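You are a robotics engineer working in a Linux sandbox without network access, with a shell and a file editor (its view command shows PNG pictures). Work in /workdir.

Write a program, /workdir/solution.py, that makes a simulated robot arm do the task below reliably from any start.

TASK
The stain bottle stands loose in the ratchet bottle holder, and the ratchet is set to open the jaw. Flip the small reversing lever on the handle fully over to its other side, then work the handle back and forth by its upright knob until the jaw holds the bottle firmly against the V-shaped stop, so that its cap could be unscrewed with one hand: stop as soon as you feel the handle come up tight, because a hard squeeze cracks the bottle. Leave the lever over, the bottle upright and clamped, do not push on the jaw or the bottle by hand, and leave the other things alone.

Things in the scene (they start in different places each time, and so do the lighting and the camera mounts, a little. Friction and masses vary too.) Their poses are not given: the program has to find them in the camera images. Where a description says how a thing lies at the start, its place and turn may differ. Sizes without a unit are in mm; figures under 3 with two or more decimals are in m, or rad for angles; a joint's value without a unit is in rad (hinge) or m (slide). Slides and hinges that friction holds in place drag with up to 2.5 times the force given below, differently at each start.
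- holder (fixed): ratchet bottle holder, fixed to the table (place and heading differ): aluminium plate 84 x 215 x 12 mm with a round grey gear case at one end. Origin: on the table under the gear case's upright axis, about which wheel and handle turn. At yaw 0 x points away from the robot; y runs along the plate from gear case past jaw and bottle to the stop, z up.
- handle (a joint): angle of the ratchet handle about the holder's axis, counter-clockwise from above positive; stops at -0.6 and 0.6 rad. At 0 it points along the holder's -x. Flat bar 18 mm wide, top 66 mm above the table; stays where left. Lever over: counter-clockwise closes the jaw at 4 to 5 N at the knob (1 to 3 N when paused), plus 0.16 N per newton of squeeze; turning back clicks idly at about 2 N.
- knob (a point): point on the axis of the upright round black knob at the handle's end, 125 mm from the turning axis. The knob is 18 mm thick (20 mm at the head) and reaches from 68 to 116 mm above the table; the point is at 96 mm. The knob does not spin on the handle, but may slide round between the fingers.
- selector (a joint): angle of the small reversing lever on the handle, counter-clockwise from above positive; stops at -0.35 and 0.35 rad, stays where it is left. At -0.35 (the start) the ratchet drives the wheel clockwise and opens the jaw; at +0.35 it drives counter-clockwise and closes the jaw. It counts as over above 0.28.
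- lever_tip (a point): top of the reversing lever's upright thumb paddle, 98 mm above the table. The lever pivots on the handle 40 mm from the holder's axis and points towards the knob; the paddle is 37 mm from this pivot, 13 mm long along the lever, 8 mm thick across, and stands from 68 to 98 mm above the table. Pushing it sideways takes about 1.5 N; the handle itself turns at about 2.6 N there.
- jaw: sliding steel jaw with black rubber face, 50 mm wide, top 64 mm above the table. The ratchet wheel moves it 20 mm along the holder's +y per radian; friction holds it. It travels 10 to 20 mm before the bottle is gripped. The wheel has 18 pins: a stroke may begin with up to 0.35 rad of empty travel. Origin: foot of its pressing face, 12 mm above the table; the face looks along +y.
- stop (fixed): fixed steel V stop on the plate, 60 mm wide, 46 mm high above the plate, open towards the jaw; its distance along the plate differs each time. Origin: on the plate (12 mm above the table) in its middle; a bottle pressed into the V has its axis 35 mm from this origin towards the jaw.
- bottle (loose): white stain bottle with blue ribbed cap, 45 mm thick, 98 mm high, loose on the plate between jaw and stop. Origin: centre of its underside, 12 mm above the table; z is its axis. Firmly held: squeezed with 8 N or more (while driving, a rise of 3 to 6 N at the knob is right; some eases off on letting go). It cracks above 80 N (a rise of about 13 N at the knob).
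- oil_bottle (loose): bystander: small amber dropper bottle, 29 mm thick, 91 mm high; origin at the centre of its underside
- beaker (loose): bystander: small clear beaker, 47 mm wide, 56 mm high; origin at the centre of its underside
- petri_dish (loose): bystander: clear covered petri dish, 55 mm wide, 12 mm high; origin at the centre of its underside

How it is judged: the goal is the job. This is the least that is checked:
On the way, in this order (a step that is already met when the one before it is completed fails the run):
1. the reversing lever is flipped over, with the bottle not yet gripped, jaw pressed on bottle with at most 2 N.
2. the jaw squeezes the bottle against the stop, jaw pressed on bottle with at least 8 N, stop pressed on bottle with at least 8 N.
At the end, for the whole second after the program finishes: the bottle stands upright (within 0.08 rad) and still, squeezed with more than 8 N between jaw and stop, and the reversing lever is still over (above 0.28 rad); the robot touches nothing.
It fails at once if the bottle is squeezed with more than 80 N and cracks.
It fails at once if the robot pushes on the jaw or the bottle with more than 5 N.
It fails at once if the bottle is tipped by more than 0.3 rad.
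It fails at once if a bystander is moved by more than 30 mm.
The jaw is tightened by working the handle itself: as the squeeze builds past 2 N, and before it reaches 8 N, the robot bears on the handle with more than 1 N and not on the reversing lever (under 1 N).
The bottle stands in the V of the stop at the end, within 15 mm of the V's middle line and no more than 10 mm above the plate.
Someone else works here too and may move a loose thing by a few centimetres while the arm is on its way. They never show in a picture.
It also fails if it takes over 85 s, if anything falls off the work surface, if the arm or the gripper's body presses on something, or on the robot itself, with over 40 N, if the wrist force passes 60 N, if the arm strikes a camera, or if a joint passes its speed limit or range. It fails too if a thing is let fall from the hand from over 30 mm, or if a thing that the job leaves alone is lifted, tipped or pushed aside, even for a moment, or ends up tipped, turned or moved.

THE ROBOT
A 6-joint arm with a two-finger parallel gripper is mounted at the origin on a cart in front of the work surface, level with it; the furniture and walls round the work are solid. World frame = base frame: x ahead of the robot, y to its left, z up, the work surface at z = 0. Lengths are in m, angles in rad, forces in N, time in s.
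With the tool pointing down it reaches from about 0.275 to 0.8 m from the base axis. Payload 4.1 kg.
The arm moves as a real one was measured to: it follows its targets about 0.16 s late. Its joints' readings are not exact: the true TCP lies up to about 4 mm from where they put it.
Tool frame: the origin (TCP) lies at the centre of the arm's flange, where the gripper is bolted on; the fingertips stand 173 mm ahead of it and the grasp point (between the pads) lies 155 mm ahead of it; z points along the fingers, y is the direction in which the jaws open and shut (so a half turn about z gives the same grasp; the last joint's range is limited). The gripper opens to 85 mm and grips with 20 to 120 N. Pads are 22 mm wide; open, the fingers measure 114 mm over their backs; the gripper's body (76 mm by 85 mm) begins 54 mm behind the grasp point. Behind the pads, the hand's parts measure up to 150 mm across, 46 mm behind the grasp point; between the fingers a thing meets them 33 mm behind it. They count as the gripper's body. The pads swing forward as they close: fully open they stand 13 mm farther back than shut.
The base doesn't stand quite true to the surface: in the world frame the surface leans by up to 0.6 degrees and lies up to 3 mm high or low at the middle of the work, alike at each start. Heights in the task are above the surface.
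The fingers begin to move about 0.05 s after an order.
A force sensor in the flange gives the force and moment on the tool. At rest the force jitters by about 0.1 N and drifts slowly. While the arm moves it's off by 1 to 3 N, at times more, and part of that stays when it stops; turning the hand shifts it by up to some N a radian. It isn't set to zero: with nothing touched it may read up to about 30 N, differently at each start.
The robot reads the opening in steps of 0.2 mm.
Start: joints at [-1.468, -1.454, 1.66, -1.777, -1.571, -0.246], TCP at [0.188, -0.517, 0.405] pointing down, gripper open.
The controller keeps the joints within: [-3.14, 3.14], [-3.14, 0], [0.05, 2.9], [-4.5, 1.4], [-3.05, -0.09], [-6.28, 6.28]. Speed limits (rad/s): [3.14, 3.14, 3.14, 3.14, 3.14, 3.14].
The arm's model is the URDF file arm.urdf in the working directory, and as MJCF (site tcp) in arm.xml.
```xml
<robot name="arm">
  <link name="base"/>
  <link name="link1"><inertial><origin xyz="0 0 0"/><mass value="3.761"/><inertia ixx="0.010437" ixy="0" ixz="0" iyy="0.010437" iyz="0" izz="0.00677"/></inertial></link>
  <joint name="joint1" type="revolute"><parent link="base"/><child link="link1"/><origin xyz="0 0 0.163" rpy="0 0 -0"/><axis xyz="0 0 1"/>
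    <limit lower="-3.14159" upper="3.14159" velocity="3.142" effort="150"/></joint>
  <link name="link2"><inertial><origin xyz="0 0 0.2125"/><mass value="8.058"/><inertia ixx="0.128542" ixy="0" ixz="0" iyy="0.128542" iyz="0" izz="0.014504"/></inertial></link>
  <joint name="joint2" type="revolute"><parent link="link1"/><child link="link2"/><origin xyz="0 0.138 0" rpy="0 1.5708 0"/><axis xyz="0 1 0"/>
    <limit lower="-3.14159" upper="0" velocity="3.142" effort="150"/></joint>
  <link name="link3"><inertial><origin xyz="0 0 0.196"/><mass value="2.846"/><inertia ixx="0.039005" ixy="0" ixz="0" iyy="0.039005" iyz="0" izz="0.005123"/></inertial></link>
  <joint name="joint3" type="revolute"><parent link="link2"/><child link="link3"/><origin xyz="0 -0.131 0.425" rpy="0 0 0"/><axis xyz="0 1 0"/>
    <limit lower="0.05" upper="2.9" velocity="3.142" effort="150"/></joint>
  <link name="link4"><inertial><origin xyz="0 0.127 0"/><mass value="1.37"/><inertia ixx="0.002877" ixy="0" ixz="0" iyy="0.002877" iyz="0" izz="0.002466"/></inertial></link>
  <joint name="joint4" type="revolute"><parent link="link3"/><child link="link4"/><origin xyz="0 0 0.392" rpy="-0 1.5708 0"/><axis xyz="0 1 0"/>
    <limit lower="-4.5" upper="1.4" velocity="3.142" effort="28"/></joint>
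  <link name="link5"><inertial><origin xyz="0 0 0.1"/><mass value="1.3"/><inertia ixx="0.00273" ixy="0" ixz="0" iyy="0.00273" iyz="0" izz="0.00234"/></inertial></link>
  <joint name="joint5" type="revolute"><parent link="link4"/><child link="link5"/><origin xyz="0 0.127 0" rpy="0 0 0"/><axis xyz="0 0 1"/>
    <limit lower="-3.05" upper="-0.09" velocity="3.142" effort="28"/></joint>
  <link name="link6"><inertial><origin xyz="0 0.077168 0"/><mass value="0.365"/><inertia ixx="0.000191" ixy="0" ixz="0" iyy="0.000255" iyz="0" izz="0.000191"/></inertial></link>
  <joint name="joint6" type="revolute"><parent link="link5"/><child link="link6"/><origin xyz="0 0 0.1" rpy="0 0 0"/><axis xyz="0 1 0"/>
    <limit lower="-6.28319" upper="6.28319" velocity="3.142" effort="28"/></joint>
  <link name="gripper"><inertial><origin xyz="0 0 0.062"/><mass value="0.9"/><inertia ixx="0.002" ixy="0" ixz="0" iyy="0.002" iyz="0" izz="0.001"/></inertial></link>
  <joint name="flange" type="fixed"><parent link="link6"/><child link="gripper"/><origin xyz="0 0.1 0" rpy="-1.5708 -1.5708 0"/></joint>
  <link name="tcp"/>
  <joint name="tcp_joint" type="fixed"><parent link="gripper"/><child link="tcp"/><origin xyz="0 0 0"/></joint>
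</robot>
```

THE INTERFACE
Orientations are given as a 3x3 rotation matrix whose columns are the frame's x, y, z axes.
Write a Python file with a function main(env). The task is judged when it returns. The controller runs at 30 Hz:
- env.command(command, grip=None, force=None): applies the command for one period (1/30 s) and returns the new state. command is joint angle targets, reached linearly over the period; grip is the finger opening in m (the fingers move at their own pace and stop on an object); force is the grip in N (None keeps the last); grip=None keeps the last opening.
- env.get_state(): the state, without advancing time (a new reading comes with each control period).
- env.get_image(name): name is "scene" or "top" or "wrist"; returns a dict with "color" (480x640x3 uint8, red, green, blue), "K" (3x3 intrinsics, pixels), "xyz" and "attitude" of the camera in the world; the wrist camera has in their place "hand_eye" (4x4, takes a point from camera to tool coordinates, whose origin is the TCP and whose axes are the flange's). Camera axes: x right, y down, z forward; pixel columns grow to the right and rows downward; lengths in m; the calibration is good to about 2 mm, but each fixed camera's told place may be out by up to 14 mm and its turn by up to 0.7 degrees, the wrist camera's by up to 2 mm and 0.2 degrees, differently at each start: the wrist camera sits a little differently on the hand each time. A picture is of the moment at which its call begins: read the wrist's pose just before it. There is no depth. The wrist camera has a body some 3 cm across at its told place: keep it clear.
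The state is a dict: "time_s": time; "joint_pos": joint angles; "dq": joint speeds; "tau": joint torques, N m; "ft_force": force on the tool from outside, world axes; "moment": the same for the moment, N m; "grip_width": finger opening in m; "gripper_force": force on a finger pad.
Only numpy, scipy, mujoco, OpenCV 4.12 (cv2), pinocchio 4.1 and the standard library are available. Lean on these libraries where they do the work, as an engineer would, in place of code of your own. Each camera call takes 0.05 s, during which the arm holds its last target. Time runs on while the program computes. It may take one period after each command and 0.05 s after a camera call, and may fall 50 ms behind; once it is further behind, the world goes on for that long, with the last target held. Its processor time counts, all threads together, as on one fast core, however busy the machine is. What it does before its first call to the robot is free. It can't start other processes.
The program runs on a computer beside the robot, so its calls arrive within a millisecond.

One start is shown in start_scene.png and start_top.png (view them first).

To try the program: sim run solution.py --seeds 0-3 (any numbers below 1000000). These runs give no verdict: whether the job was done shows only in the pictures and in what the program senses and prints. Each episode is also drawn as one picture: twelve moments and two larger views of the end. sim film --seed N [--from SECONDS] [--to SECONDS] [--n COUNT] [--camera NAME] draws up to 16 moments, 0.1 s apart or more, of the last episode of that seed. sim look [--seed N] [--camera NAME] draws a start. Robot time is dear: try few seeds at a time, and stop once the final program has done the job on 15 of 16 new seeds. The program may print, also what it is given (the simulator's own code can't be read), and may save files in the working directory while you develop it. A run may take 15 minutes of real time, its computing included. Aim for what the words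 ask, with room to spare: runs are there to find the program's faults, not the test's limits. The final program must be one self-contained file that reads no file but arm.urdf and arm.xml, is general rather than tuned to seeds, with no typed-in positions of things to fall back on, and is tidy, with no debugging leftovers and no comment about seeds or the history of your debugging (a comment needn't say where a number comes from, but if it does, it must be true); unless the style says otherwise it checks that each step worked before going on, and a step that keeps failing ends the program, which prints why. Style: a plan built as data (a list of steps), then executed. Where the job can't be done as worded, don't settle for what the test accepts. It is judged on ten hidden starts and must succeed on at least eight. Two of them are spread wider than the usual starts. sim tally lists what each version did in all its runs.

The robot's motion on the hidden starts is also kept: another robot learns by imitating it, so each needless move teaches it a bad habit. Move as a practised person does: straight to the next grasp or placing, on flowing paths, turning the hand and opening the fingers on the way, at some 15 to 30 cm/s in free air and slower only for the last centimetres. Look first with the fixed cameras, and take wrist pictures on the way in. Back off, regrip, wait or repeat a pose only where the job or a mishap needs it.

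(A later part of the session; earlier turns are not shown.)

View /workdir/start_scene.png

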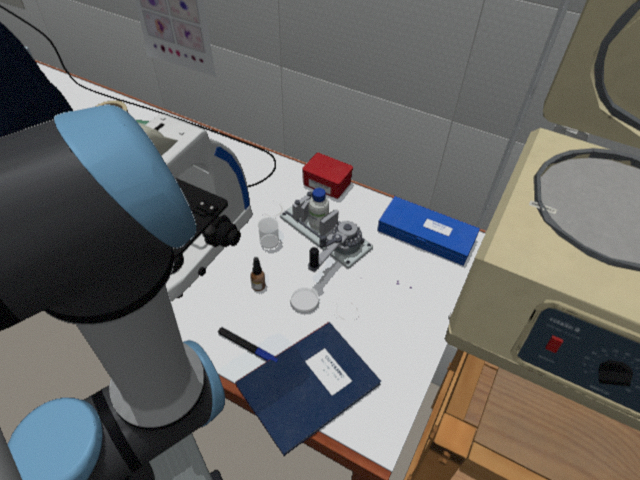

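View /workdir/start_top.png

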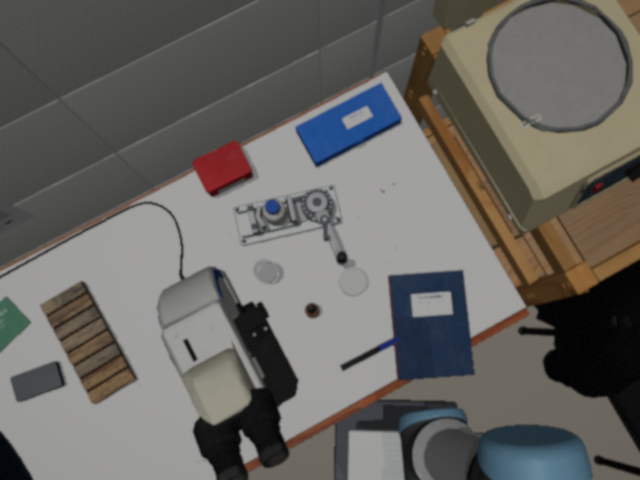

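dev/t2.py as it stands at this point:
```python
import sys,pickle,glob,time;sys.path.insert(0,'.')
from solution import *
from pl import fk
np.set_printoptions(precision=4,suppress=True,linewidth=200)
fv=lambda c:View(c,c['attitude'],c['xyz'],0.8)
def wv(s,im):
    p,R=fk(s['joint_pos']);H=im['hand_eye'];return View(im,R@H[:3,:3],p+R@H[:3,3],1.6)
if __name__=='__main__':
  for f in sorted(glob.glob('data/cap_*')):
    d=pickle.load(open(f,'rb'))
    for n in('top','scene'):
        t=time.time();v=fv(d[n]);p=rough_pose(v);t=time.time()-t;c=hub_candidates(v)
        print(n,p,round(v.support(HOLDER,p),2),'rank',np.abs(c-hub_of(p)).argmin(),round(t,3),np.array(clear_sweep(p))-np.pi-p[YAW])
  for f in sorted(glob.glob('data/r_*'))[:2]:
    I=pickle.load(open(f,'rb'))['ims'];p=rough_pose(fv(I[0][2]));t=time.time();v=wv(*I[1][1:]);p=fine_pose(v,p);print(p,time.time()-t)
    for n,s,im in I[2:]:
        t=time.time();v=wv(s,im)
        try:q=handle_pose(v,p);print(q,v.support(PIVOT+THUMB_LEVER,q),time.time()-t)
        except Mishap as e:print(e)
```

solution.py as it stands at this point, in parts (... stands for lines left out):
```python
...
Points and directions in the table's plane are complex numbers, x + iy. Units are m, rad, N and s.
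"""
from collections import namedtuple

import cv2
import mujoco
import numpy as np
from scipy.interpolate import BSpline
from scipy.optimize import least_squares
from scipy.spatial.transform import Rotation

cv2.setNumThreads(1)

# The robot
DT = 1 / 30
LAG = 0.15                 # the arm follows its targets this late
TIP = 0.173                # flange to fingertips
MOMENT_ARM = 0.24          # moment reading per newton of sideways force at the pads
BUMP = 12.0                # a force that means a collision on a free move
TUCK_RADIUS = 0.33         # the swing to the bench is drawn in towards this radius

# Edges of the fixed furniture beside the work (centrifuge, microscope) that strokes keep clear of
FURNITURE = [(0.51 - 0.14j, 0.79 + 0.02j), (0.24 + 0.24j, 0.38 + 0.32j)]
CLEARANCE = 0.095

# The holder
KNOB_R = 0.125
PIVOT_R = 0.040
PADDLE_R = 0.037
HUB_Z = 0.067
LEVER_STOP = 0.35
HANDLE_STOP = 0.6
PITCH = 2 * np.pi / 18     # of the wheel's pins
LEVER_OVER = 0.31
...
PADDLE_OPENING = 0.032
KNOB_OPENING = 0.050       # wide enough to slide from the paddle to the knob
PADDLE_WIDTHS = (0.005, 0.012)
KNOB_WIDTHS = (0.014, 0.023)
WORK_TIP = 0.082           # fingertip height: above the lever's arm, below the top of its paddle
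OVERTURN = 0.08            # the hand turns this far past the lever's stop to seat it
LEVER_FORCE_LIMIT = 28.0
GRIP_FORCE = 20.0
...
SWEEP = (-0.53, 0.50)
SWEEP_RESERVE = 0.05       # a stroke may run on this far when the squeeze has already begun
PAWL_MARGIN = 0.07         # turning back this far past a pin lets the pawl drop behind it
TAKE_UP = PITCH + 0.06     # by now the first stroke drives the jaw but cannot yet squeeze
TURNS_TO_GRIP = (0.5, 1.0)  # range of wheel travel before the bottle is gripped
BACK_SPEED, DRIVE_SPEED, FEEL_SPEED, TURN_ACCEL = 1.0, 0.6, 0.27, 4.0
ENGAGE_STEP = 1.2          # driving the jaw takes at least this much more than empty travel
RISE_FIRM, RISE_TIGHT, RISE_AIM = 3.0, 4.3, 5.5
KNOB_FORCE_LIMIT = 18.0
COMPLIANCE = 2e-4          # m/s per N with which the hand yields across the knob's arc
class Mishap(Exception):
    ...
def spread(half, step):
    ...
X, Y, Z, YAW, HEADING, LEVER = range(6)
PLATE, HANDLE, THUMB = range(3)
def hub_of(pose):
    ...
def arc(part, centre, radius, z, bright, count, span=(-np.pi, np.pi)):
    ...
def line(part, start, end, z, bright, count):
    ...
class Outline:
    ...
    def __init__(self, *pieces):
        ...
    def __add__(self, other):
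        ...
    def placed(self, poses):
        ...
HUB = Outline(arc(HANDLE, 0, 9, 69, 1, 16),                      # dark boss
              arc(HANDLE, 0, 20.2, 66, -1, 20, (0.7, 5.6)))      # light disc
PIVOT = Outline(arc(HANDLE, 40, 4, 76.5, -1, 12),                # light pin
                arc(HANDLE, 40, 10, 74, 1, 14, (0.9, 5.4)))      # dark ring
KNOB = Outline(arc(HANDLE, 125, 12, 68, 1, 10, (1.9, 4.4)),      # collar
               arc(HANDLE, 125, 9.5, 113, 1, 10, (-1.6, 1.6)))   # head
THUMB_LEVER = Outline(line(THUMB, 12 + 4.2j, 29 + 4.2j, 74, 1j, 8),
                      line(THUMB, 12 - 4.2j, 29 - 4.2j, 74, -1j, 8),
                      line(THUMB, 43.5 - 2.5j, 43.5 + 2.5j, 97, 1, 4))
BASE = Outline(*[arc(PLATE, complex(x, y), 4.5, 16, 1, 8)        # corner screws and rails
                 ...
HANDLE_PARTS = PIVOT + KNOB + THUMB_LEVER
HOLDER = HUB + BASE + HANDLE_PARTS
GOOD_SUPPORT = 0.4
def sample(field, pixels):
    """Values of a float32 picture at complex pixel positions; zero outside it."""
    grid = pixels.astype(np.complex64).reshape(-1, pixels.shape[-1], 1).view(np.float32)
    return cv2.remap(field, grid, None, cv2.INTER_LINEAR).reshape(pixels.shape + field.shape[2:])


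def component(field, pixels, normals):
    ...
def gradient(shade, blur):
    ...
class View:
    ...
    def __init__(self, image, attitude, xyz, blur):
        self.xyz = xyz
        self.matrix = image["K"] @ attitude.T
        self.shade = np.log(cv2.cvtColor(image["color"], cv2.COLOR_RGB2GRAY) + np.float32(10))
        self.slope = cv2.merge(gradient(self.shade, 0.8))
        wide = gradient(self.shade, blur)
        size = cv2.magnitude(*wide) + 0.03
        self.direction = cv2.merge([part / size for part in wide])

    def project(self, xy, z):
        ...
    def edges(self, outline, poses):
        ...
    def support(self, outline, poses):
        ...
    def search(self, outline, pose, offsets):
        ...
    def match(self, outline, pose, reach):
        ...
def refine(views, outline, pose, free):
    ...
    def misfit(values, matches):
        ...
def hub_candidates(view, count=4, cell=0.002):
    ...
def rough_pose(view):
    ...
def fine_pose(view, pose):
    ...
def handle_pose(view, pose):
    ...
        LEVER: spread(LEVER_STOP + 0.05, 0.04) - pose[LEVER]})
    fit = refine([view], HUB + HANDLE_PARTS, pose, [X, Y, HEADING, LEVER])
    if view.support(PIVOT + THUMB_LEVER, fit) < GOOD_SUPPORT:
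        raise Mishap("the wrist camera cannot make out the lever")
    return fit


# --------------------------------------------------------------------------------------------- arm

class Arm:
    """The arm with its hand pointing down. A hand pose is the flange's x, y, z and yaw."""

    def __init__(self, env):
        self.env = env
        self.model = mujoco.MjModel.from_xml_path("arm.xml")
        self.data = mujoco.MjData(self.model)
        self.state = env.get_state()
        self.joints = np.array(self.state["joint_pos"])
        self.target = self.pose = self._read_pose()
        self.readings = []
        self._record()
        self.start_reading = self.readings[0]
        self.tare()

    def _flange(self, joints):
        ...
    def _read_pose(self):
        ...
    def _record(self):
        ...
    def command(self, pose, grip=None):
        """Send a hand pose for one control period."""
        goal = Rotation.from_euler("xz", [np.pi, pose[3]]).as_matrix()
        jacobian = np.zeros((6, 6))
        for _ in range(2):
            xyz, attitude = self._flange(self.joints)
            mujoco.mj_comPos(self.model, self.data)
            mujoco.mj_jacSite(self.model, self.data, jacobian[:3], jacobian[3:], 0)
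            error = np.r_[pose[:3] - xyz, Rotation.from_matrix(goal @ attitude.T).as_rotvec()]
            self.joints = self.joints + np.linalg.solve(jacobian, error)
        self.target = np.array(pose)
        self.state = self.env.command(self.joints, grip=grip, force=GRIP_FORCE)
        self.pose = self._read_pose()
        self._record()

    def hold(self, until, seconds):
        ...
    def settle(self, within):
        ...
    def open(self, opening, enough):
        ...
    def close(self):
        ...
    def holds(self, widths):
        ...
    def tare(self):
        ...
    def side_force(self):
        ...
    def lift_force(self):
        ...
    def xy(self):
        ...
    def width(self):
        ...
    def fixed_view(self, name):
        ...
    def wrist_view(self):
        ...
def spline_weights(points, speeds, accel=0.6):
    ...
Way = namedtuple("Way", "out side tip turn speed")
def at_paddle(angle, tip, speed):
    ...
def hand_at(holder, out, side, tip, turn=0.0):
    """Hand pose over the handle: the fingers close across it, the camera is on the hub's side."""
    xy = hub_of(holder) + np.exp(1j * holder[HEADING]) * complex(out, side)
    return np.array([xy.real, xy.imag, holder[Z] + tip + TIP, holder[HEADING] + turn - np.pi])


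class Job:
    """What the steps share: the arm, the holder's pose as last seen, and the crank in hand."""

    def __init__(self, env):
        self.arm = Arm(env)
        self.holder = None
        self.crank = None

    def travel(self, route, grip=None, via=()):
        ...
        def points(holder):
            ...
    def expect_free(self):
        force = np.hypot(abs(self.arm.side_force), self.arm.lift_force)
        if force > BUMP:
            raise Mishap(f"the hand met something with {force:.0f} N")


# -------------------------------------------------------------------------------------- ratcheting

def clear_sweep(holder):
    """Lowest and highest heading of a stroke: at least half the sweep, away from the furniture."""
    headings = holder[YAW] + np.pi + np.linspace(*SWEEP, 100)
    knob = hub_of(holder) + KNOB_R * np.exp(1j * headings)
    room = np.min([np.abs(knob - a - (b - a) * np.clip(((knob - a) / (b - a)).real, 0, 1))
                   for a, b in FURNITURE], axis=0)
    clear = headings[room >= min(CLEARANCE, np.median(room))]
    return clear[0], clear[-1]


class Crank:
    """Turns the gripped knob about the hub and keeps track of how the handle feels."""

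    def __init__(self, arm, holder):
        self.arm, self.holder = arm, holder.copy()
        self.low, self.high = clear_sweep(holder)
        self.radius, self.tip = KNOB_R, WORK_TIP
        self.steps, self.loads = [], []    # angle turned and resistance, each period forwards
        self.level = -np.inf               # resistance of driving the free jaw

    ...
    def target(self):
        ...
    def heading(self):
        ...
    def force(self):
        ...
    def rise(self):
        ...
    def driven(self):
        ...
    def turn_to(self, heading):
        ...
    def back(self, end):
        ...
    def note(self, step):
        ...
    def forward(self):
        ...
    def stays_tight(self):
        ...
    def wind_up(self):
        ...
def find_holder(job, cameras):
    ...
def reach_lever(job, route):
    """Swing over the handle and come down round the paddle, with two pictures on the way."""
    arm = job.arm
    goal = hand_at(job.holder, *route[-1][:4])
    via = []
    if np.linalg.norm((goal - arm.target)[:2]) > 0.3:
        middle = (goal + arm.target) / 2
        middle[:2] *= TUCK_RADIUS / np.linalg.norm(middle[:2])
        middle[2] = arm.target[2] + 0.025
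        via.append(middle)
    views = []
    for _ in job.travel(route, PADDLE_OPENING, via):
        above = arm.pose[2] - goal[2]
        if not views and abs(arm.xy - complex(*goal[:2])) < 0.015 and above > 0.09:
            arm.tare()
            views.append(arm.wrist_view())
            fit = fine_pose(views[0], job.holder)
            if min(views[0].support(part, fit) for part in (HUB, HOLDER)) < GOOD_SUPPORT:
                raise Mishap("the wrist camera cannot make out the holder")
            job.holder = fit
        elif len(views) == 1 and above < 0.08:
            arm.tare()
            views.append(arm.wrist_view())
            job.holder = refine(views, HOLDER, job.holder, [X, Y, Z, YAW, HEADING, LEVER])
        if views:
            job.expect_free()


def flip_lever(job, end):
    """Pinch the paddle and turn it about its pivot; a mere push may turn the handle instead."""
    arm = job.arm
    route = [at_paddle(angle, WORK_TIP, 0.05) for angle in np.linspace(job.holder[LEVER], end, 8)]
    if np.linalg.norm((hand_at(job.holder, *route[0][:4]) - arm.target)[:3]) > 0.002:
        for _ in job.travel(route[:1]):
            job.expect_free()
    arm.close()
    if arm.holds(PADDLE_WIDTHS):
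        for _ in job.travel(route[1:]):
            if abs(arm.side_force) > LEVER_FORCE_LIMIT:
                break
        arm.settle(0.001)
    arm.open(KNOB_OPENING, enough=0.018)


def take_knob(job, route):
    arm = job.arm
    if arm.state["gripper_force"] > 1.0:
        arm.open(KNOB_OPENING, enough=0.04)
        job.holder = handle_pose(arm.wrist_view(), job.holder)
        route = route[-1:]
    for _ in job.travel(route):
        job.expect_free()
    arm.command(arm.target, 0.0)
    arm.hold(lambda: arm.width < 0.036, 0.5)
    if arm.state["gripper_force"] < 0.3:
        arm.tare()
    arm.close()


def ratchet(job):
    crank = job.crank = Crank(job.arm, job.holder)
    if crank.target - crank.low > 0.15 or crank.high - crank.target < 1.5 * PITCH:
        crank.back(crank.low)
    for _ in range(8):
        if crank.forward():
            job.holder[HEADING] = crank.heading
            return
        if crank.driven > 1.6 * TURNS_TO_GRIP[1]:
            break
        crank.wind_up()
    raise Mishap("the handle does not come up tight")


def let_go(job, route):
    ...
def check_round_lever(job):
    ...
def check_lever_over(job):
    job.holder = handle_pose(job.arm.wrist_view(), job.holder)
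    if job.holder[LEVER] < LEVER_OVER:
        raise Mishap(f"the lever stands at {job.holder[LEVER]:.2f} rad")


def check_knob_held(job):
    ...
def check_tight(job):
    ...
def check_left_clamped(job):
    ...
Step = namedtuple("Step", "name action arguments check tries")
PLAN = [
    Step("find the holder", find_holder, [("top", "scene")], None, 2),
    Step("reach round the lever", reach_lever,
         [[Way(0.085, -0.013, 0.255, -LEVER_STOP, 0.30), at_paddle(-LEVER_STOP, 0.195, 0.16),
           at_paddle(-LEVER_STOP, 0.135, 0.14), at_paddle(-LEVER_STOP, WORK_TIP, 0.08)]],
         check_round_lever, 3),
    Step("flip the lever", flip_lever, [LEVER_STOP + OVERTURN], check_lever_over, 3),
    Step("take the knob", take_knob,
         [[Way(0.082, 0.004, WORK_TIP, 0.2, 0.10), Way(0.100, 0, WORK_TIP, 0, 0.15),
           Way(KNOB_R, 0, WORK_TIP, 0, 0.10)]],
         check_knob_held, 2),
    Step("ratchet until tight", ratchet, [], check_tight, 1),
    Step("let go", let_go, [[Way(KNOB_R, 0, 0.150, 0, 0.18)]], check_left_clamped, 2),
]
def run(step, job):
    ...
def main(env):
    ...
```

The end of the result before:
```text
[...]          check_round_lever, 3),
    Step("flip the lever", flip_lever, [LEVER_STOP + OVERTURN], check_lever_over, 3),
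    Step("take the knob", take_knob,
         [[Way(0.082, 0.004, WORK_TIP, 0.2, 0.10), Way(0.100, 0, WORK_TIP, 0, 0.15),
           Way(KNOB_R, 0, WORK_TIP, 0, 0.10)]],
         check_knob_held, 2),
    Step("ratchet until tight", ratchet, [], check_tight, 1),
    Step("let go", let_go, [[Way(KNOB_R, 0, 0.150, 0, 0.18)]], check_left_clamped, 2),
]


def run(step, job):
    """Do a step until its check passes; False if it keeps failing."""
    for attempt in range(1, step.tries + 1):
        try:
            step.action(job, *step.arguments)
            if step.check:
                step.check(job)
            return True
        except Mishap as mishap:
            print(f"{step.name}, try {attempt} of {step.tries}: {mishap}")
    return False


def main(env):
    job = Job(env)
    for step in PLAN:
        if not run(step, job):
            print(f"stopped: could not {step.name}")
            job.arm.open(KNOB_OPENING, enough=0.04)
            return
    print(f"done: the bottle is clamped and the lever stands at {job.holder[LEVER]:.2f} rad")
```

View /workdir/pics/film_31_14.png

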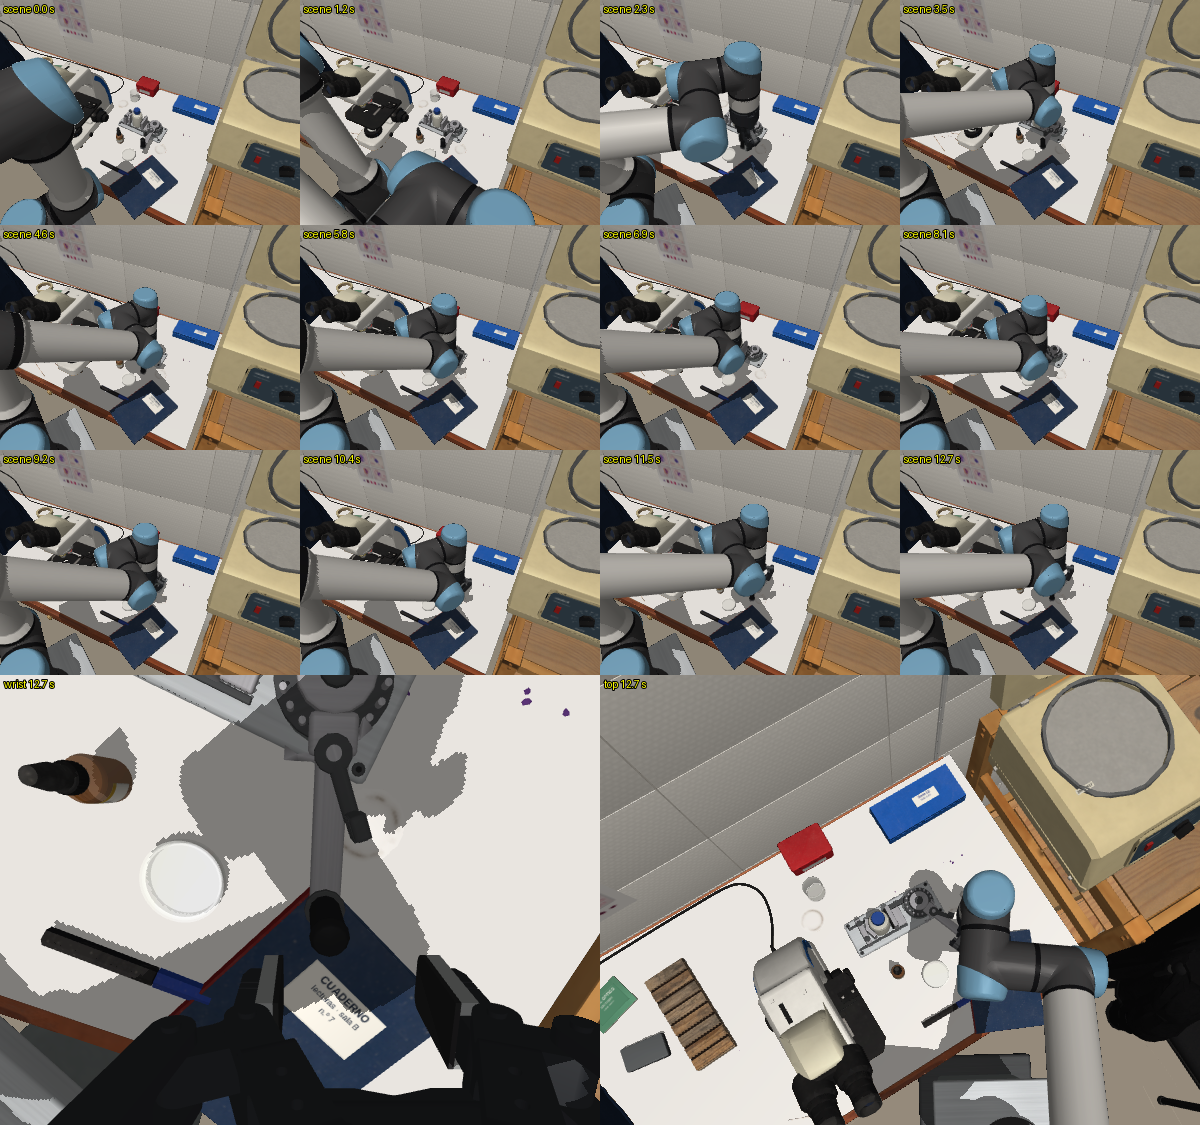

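```bash
cd /workdir; cat > dev/by.py <<'E'
from t2 import *
T=[];W=[]
for f in sorted(glob.glob('data/r_*')):
    I=pickle.load(open(f,'rb'))['ims'];v=fv(I[0][2]);p=rough_pose(v)
    g=hub_of(p)+np.exp(1j*p[YAW])*(np.arange(.08,-.24,-.001)[:,None]+1j*np.arange(.26,-.14,-.001))
    im=sample(I[0][2]['color'],v.project(g,0.04))[...,::-1].copy()
    for a in np.linspace(-.53,.55,20):
        k=-.125*np.exp(1j*a);cv2.circle(im,(int(260-k.imag*1000),int(80-k.real*1000)),1,(0,0,255),-1)
    T.append(im);W.append(cv2.resize(I[1][2]['color'][...,::-1],(400,300),interpolation=cv2.INTER_AREA))
while len(T)%5:T.append(T[0]*0);W.append(W[0]*0)
for n,A in(('T',T),('W',W)):cv2.imwrite(f'pics/{n}.png',np.vstack([np.hstack(A[i:i+5]) for i in range(0,len(A),5)]))
E
python3 dev/by.py
```

View /workdir/pics/T.png

View /workdir/pics/W.png

View /workdir/pics/part_0_14.png

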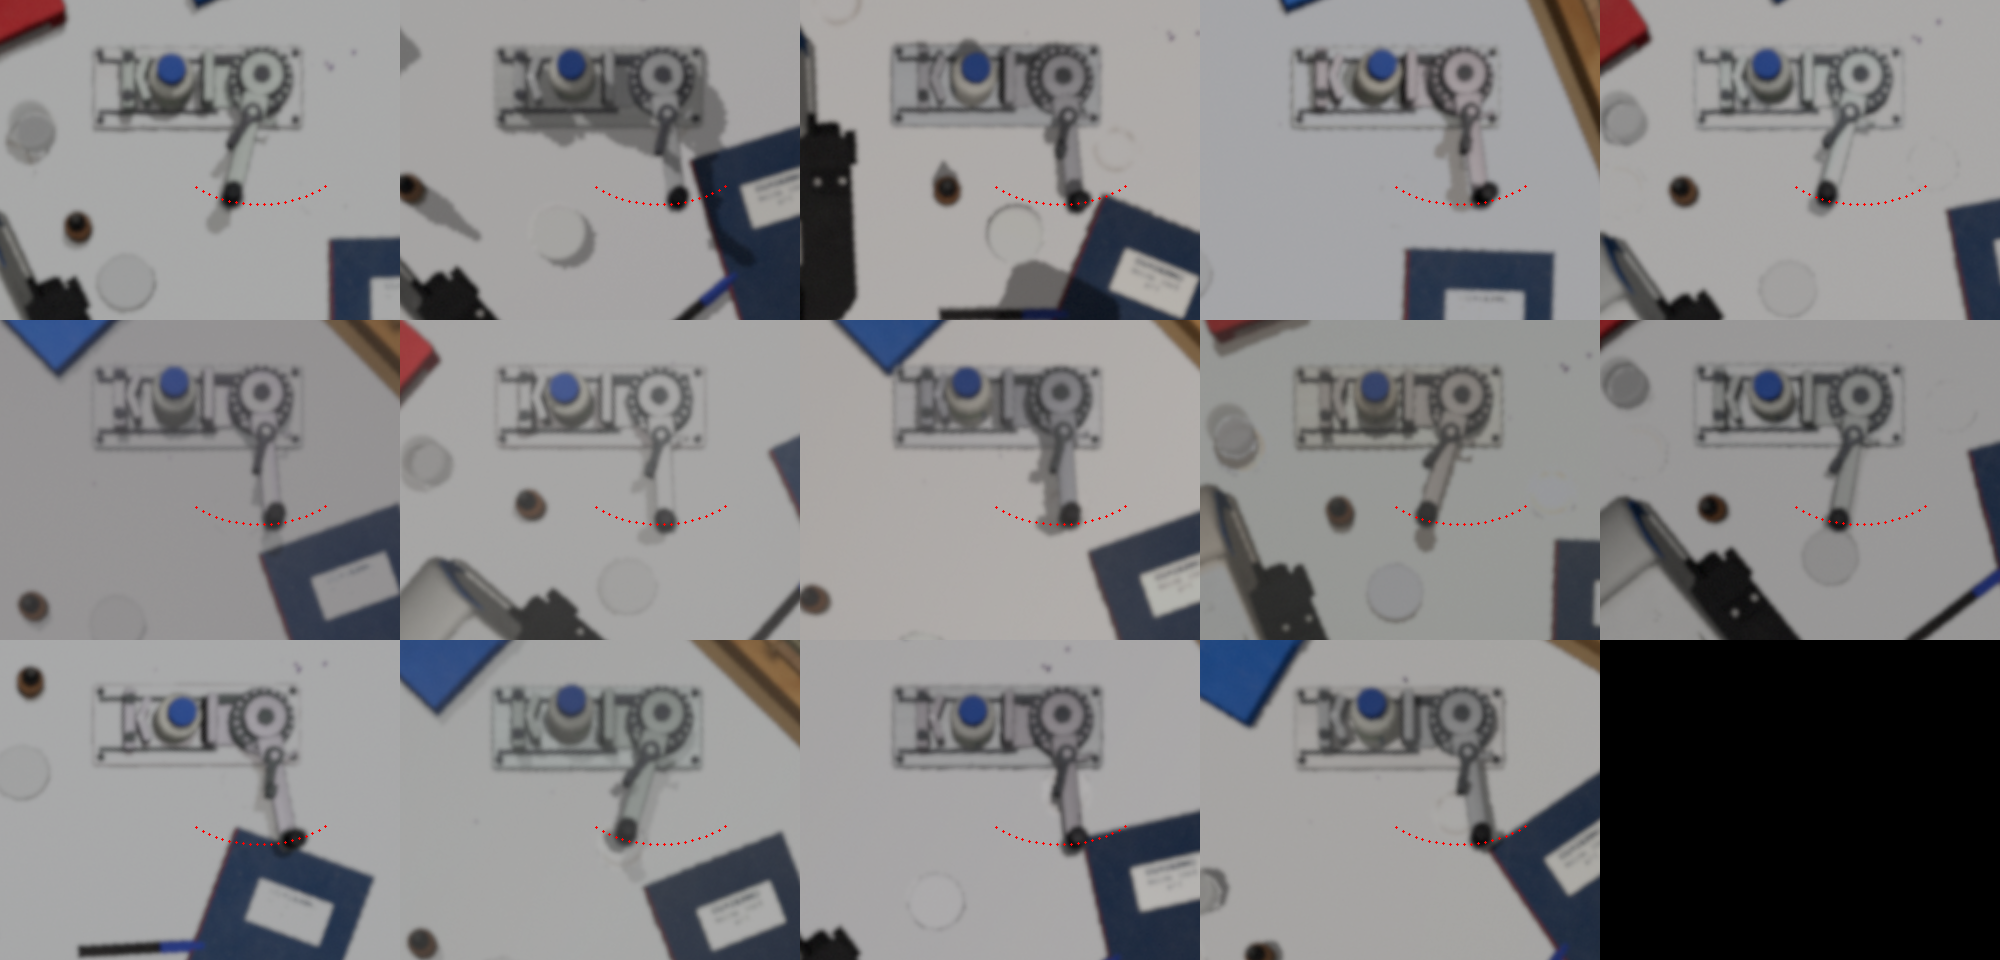

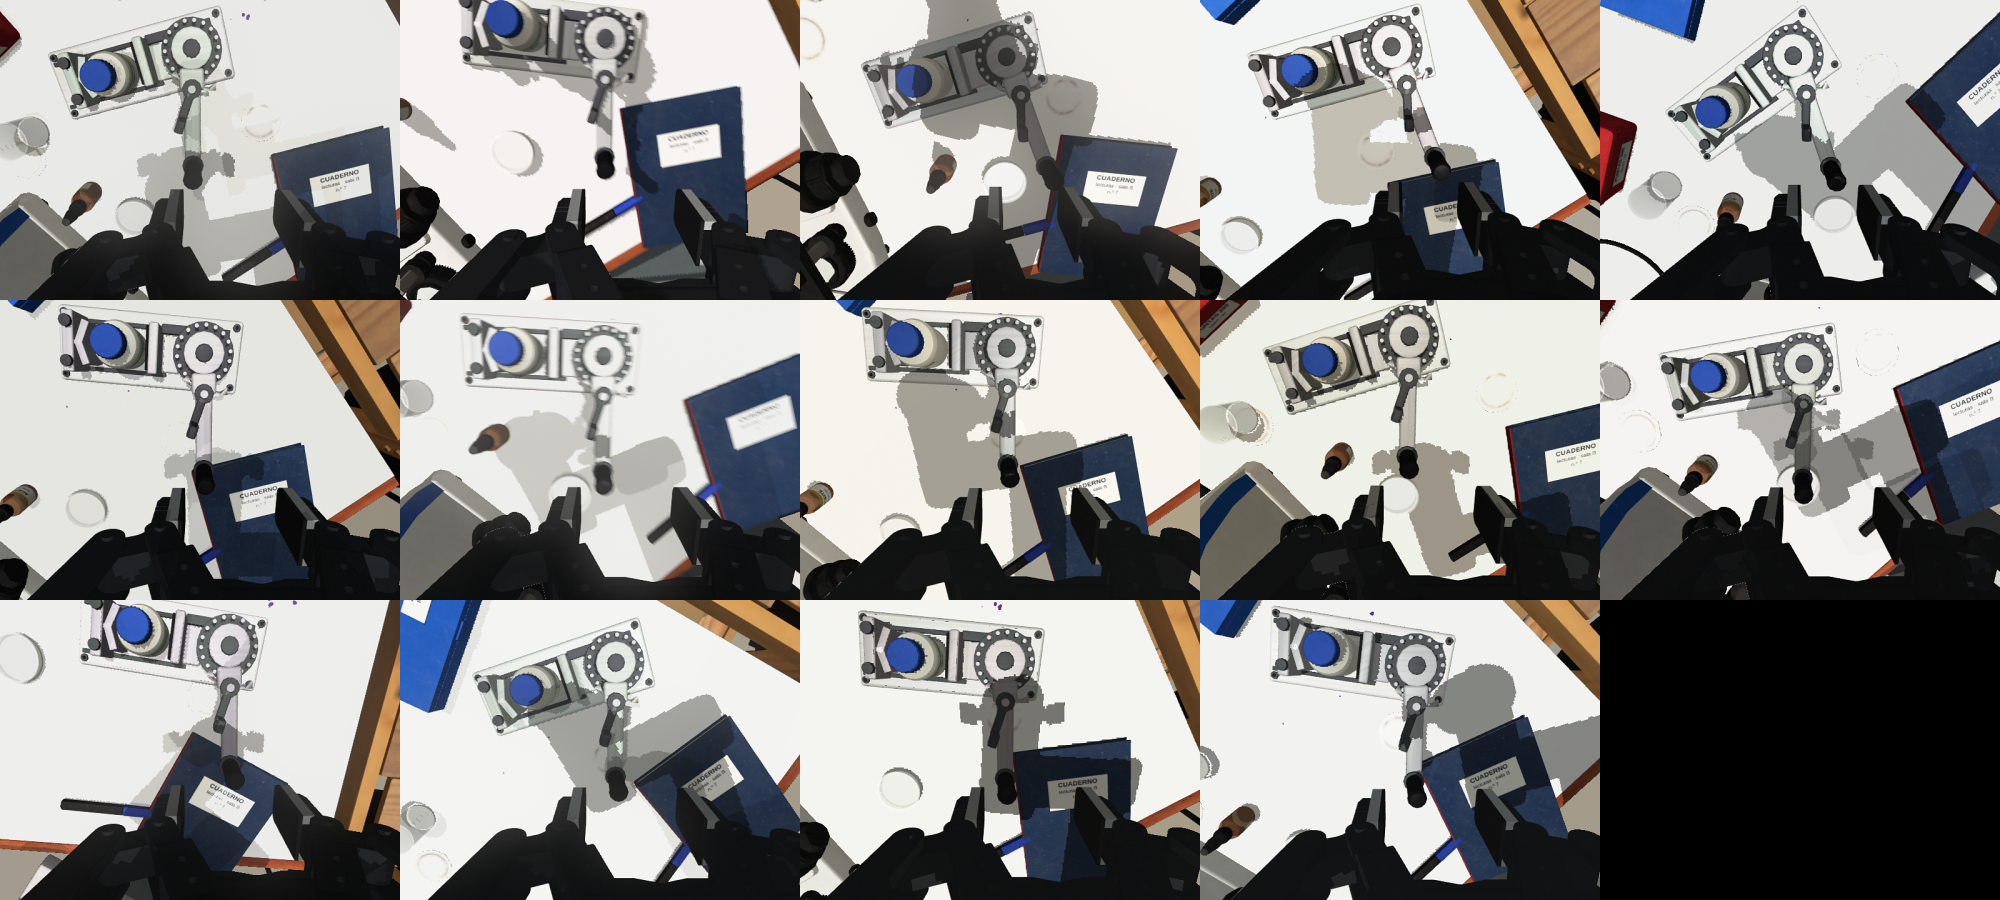

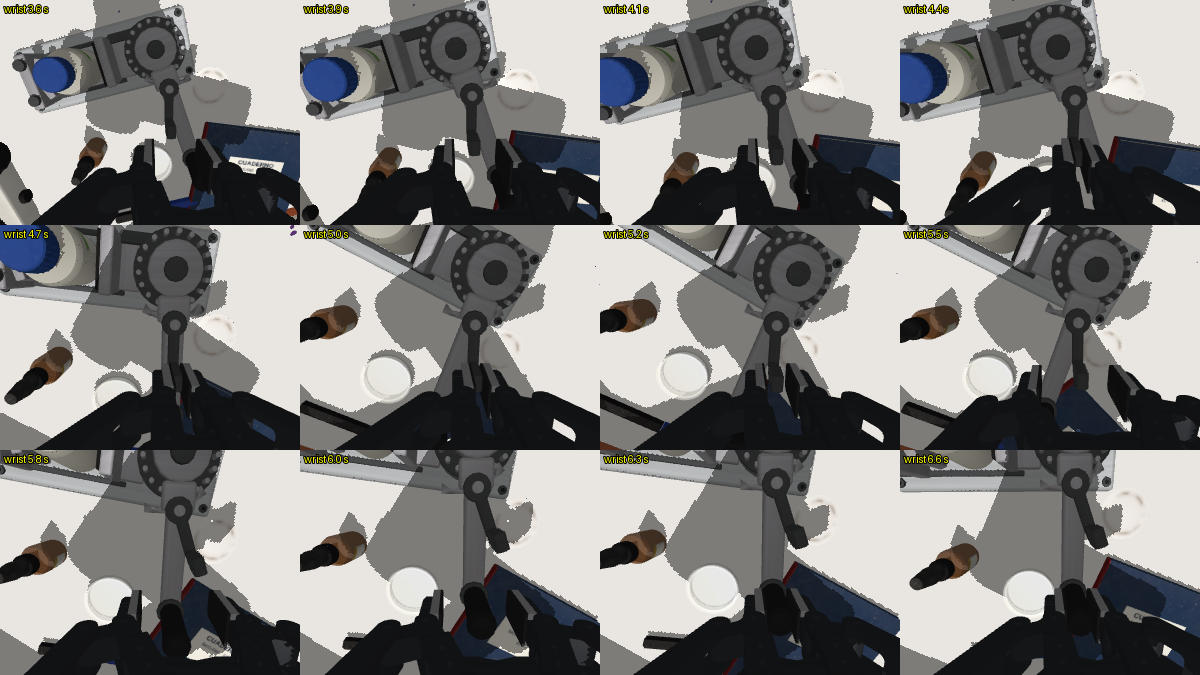

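```bash
cd /workdir; python3 - <<'E'
s=open('solution.py').read()
def rep(a,b):
    global s
    assert s.count(a)==1,a
    s=s.replace(a,b)
def between(a,b,new):
    global s
    i=s.index(a);j=s.index(b,i);s=s[:i]+new+s[j:]
rep('from scipy.interpolate','from scipy import ndimage\nfrom scipy.interpolate')
rep('CLEARANCE = 0.095\n','''FURNITURE_CLEARANCE = 0.095
BYSTANDER_CLEARANCE = 0.050
''')
rep('Values of a float32 picture','Values of a picture')
rep('''        self.xyz = xyz
''','''        self.color, self.xyz = image["color"], xyz
''')
rep('cv2.cvtColor(image["color"], cv2','cv2.cvtColor(self.color, cv2')
rep('''# --------------------------------------------------------------------------------------------- arm''','''def amber_places(view, centre, cell=0.002):
    """Places near the centre taken by the oil bottle, the one bystander as tall as the handle."""
    table = centre + spread(0.2, cell)[:, None] + 1j * spread(0.2, cell)
    hsv = cv2.cvtColor(sample(view.color, view.project(table, 0.035)), cv2.COLOR_RGB2HSV)
    amber = cv2.inRange(hsv, (5, 80, 25), (20, 255, 255))
    return table[cv2.morphologyEx(amber, cv2.MORPH_OPEN, np.ones((5, 5))) > 0]


# --------------------------------------------------------------------------------------------- arm''')
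between('def clear_sweep','class Crank','''def clear_sweep(holder, bystanders):
    """Lowest and highest heading of a stroke: the clear part of the sweep, or its clearest half."""
    headings = holder[YAW] + np.pi + np.linspace(*SWEEP, 100)
    knob = hub_of(holder) + KNOB_R * np.exp(1j * headings)
    room = np.abs(knob[:, None] - bystanders).min(1, initial=1.0) - BYSTANDER_CLEARANCE
    for a, b in FURNITURE:
        nearest = a + (b - a) * np.clip(((knob - a) / (b - a)).real, 0, 1)
        room = np.minimum(room, np.abs(knob - nearest) - FURNITURE_CLEARANCE)
    halves = np.lib.stride_tricks.sliding_window_view(room, len(room) // 2).min(1)
    stretch, _ = ndimage.label(room >= min(0.0, halves.max()))
    clear = headings[stretch == stretch[halves.argmax()]]
    return clear[0], clear[-1]


''')
rep('''    def __init__(self, arm, holder):''','''    def __init__(self, arm, holder, sweep):''')
rep('self.low, self.high = clear_sweep(holder)','self.low, self.high = sweep')
rep('''    crank = job.crank = Crank(job.arm, job.holder)
''','''    crank = job.crank = Crank(job.arm, job.holder, clear_sweep(job.holder, job.bystanders))
''')
rep('''the arm, the holder's pose as last seen, and the crank in hand."""''','''the arm, what has been seen so far, and the crank in hand."""''')
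rep('''        self.crank = None

''','''        self.bystanders = np.empty(0, complex)
        self.crank = None

    def look(self):
        """Take a wrist picture and note what stands near the handle."""
        view = self.arm.wrist_view()
        self.bystanders = np.union1d(self.bystanders, amber_places(view, hub_of(self.holder)))
        return view

''')
s=s.replace('views.append(arm.wrist_view())','views.append(job.look())').replace('handle_pose(arm.wrist_view(),','handle_pose(job.look(),').replace('handle_pose(job.arm.wrist_view(),','handle_pose(job.look(),')
rep('''        if views:
            job.expect_free()
''','''        if views:
            job.expect_free()
        elif above < 0.06 and arm.target[2] < arm.pose[2] - 0.002:
            raise Mishap("the hand came down without a picture of the holder")
''')
rep('''    if arm.state["gripper_force"] > 1.0:
        arm.open''','''    if arm.grip < KNOB_OPENING:
        arm.open''')
rep('''        self.readings = []
''','''        self.grip = self.width
        self.readings = []
''')
rep('''        self.state = self.env.command(self.joints, grip=grip, force=GRIP_FORCE)''','''        self.grip = self.grip if grip is None else grip
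        self.state = self.env.command(self.joints, grip=self.grip, force=GRIP_FORCE)''')
rep('''def take_knob(job, route):
''','''def take_knob(job, route):
    """Slide out to the knob and grip it; after a missed grip, open and look again first."""
''')
rep('''def ratchet(job):
''','''def ratchet(job):
    """Swing back for a long first stroke, then drive and return until the handle is tight."""
''')
open('solution.py','w').write(s)
E
cat > dev/by2.py <<'E'
from t2 import *
T=[]
for f in sorted(glob.glob('data/r_*')):
    I=pickle.load(open(f,'rb'))['ims'];v=fv(I[0][2]);p0=rough_pose(v);V=[wv(*i[1:]) for i in I[1:4]];p=fine_pose(V[0],p0)
    t=time.time();A=[amber_places(w,hub_of(p)) for w in V];t=time.time()-t;B=np.concatenate(A);t1=time.time();sw=clear_sweep(p,B);t1=time.time()-t1
    print(f,[len(a) for a in A],np.array(sw)-np.pi-p[YAW],round(t,3),round(t1,3),[round(V[0].support(o,p),2) for o in(HUB,HOLDER)],round(v.support(HOLDER,p0),2),(p-p0)[:2]*1000,p[2])
    g=hub_of(p0)+np.exp(1j*p0[YAW])*(np.arange(.08,-.24,-.001)[:,None]+1j*np.arange(.26,-.14,-.001))
    im=sample(I[0][2]['color'],v.project(g,0.04))[...,::-1].copy()
    for k in (B-hub_of(p))*np.exp(-1j*p[YAW]): cv2.circle(im,(int(260-k.imag*1000),int(80-k.real*1000)),0,(0,255,0),-1)
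    for a in np.linspace(*sw,20):
        k=.125*np.exp(1j*(a-p[YAW]));cv2.circle(im,(int(260-k.imag*1000),int(80-k.real*1000)),1,(0,0,255),-1)
    T.append(im)
while len(T)%5:T.append(T[0]*0)
cv2.imwrite('pics/T.png',np.vstack([np.hstack(T[i:i+5]) for i in range(0,len(T),5)]))
E
python3 dev/by2.py
```

View /workdir/pics/T.png

```text
data/r_0.2555_0.2155.pkl [83, 78, 185] [-0.53  0.5 ] 0.009 0.001 [np.float64(0.86), np.float64(0.83)] 0.71 [10.866   9.7791] -0.0008845253773063744
data/r_0.2606_0.2189.pkl [265, 92, 0] [-0.53  0.5 ] 0.013 0.001 [np.float64(0.83), np.float64(0.74)] 0.76 [19.1767 -2.4555] -0.003853211604283712
data/r_0.2626_0.2234.pkl [0, 66, 150] [-0.3635  0.5   ] 0.011 0.001 [np.float64(0.81), np.float64(0.76)] 0.75 [  4.8481 -16.1673] -0.0018101769686259181
data/r_0.2639_0.2205.pkl [2609, 2224, 1144] [-0.53    0.4896] 0.011 0.048 [np.float64(0.87), np.float64(0.77)] 0.73 [10.7219 -2.7309] -0.0025990663946911527
data/r_0.2643_0.2137.pkl [101, 0, 0] [-0.53  0.5 ] 0.008 0.001 [np.float64(0.88), np.float64(0.84)] 0.74 [  4.4174 -10.4306] -0.0007146833210366463
data/r_0.2681_0.2037.pkl [2330, 1040, 294] [-0.53  0.5 ] 0.013 0.004 [np.float64(0.88), np.float64(0.81)] 0.67 [3.529  1.4623] -0.000429495809909305
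data/r_0.2720_0.2040.pkl [0, 35, 0] [-0.1763  0.5   ] 0.009 0.001 [np.float64(0.76), np.float64(0.74)] 0.71 [ 3.7561 -4.7186] -0.0012262022765365042
data/r_0.2771_0.2120.pkl [1190, 391, 30] [-0.53  0.5 ] 0.013 0.003 [np.float64(0.87), np.float64(0.82)] 0.69 [ 6.8298 -5.5563] -0.003027141106104697
data/r_0.2802_0.2316.pkl [105, 140, 165] [-0.4572  0.5   ] 0.012 0.002 [np.float64(0.88), np.float64(0.83)] 0.74 [ 20.1816 -10.4304] -0.000725200281582759
data/r_0.2826_0.2295.pkl [96, 119, 128] [-0.1138  0.5   ] 0.013 0.001 [np.float64(0.87), np.float64(0.8)] 0.78 [ 0.1128 -0.5119] -0.0018773626841600492
data/r_0.2872_0.2218.pkl [1123, 463, 162] [-0.53  0.5 ] 0.013 0.003 [np.float64(0.85), np.float64(0.73)] 0.73 [18.8321 -7.0312] -0.0035989071849785895
data/r_0.2876_0.2093.pkl [1327, 414, 0] [-0.53  0.5 ] 0.013 0.004 [np.float64(0.86), np.float64(0.79)] 0.66 [-10.3397 -10.682 ] -0.0011317807381567332
data/r_0.2907_0.2134.pkl [866, 135, 0] [-0.53  0.5 ] 0.014 0.002 [np.float64(0.87), np.float64(0.8)] 0.71 [2.6233 9.443 ] -0.0014113220849723924
data/r_0.2934_0.2324.pkl [1212, 328, 0] [-0.53  0.5 ] 0.013 0.003 [np.float64(0.86), np.float64(0.84)] 0.72 [-3.4529 -1.2667] -0.0015505216458077025
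```

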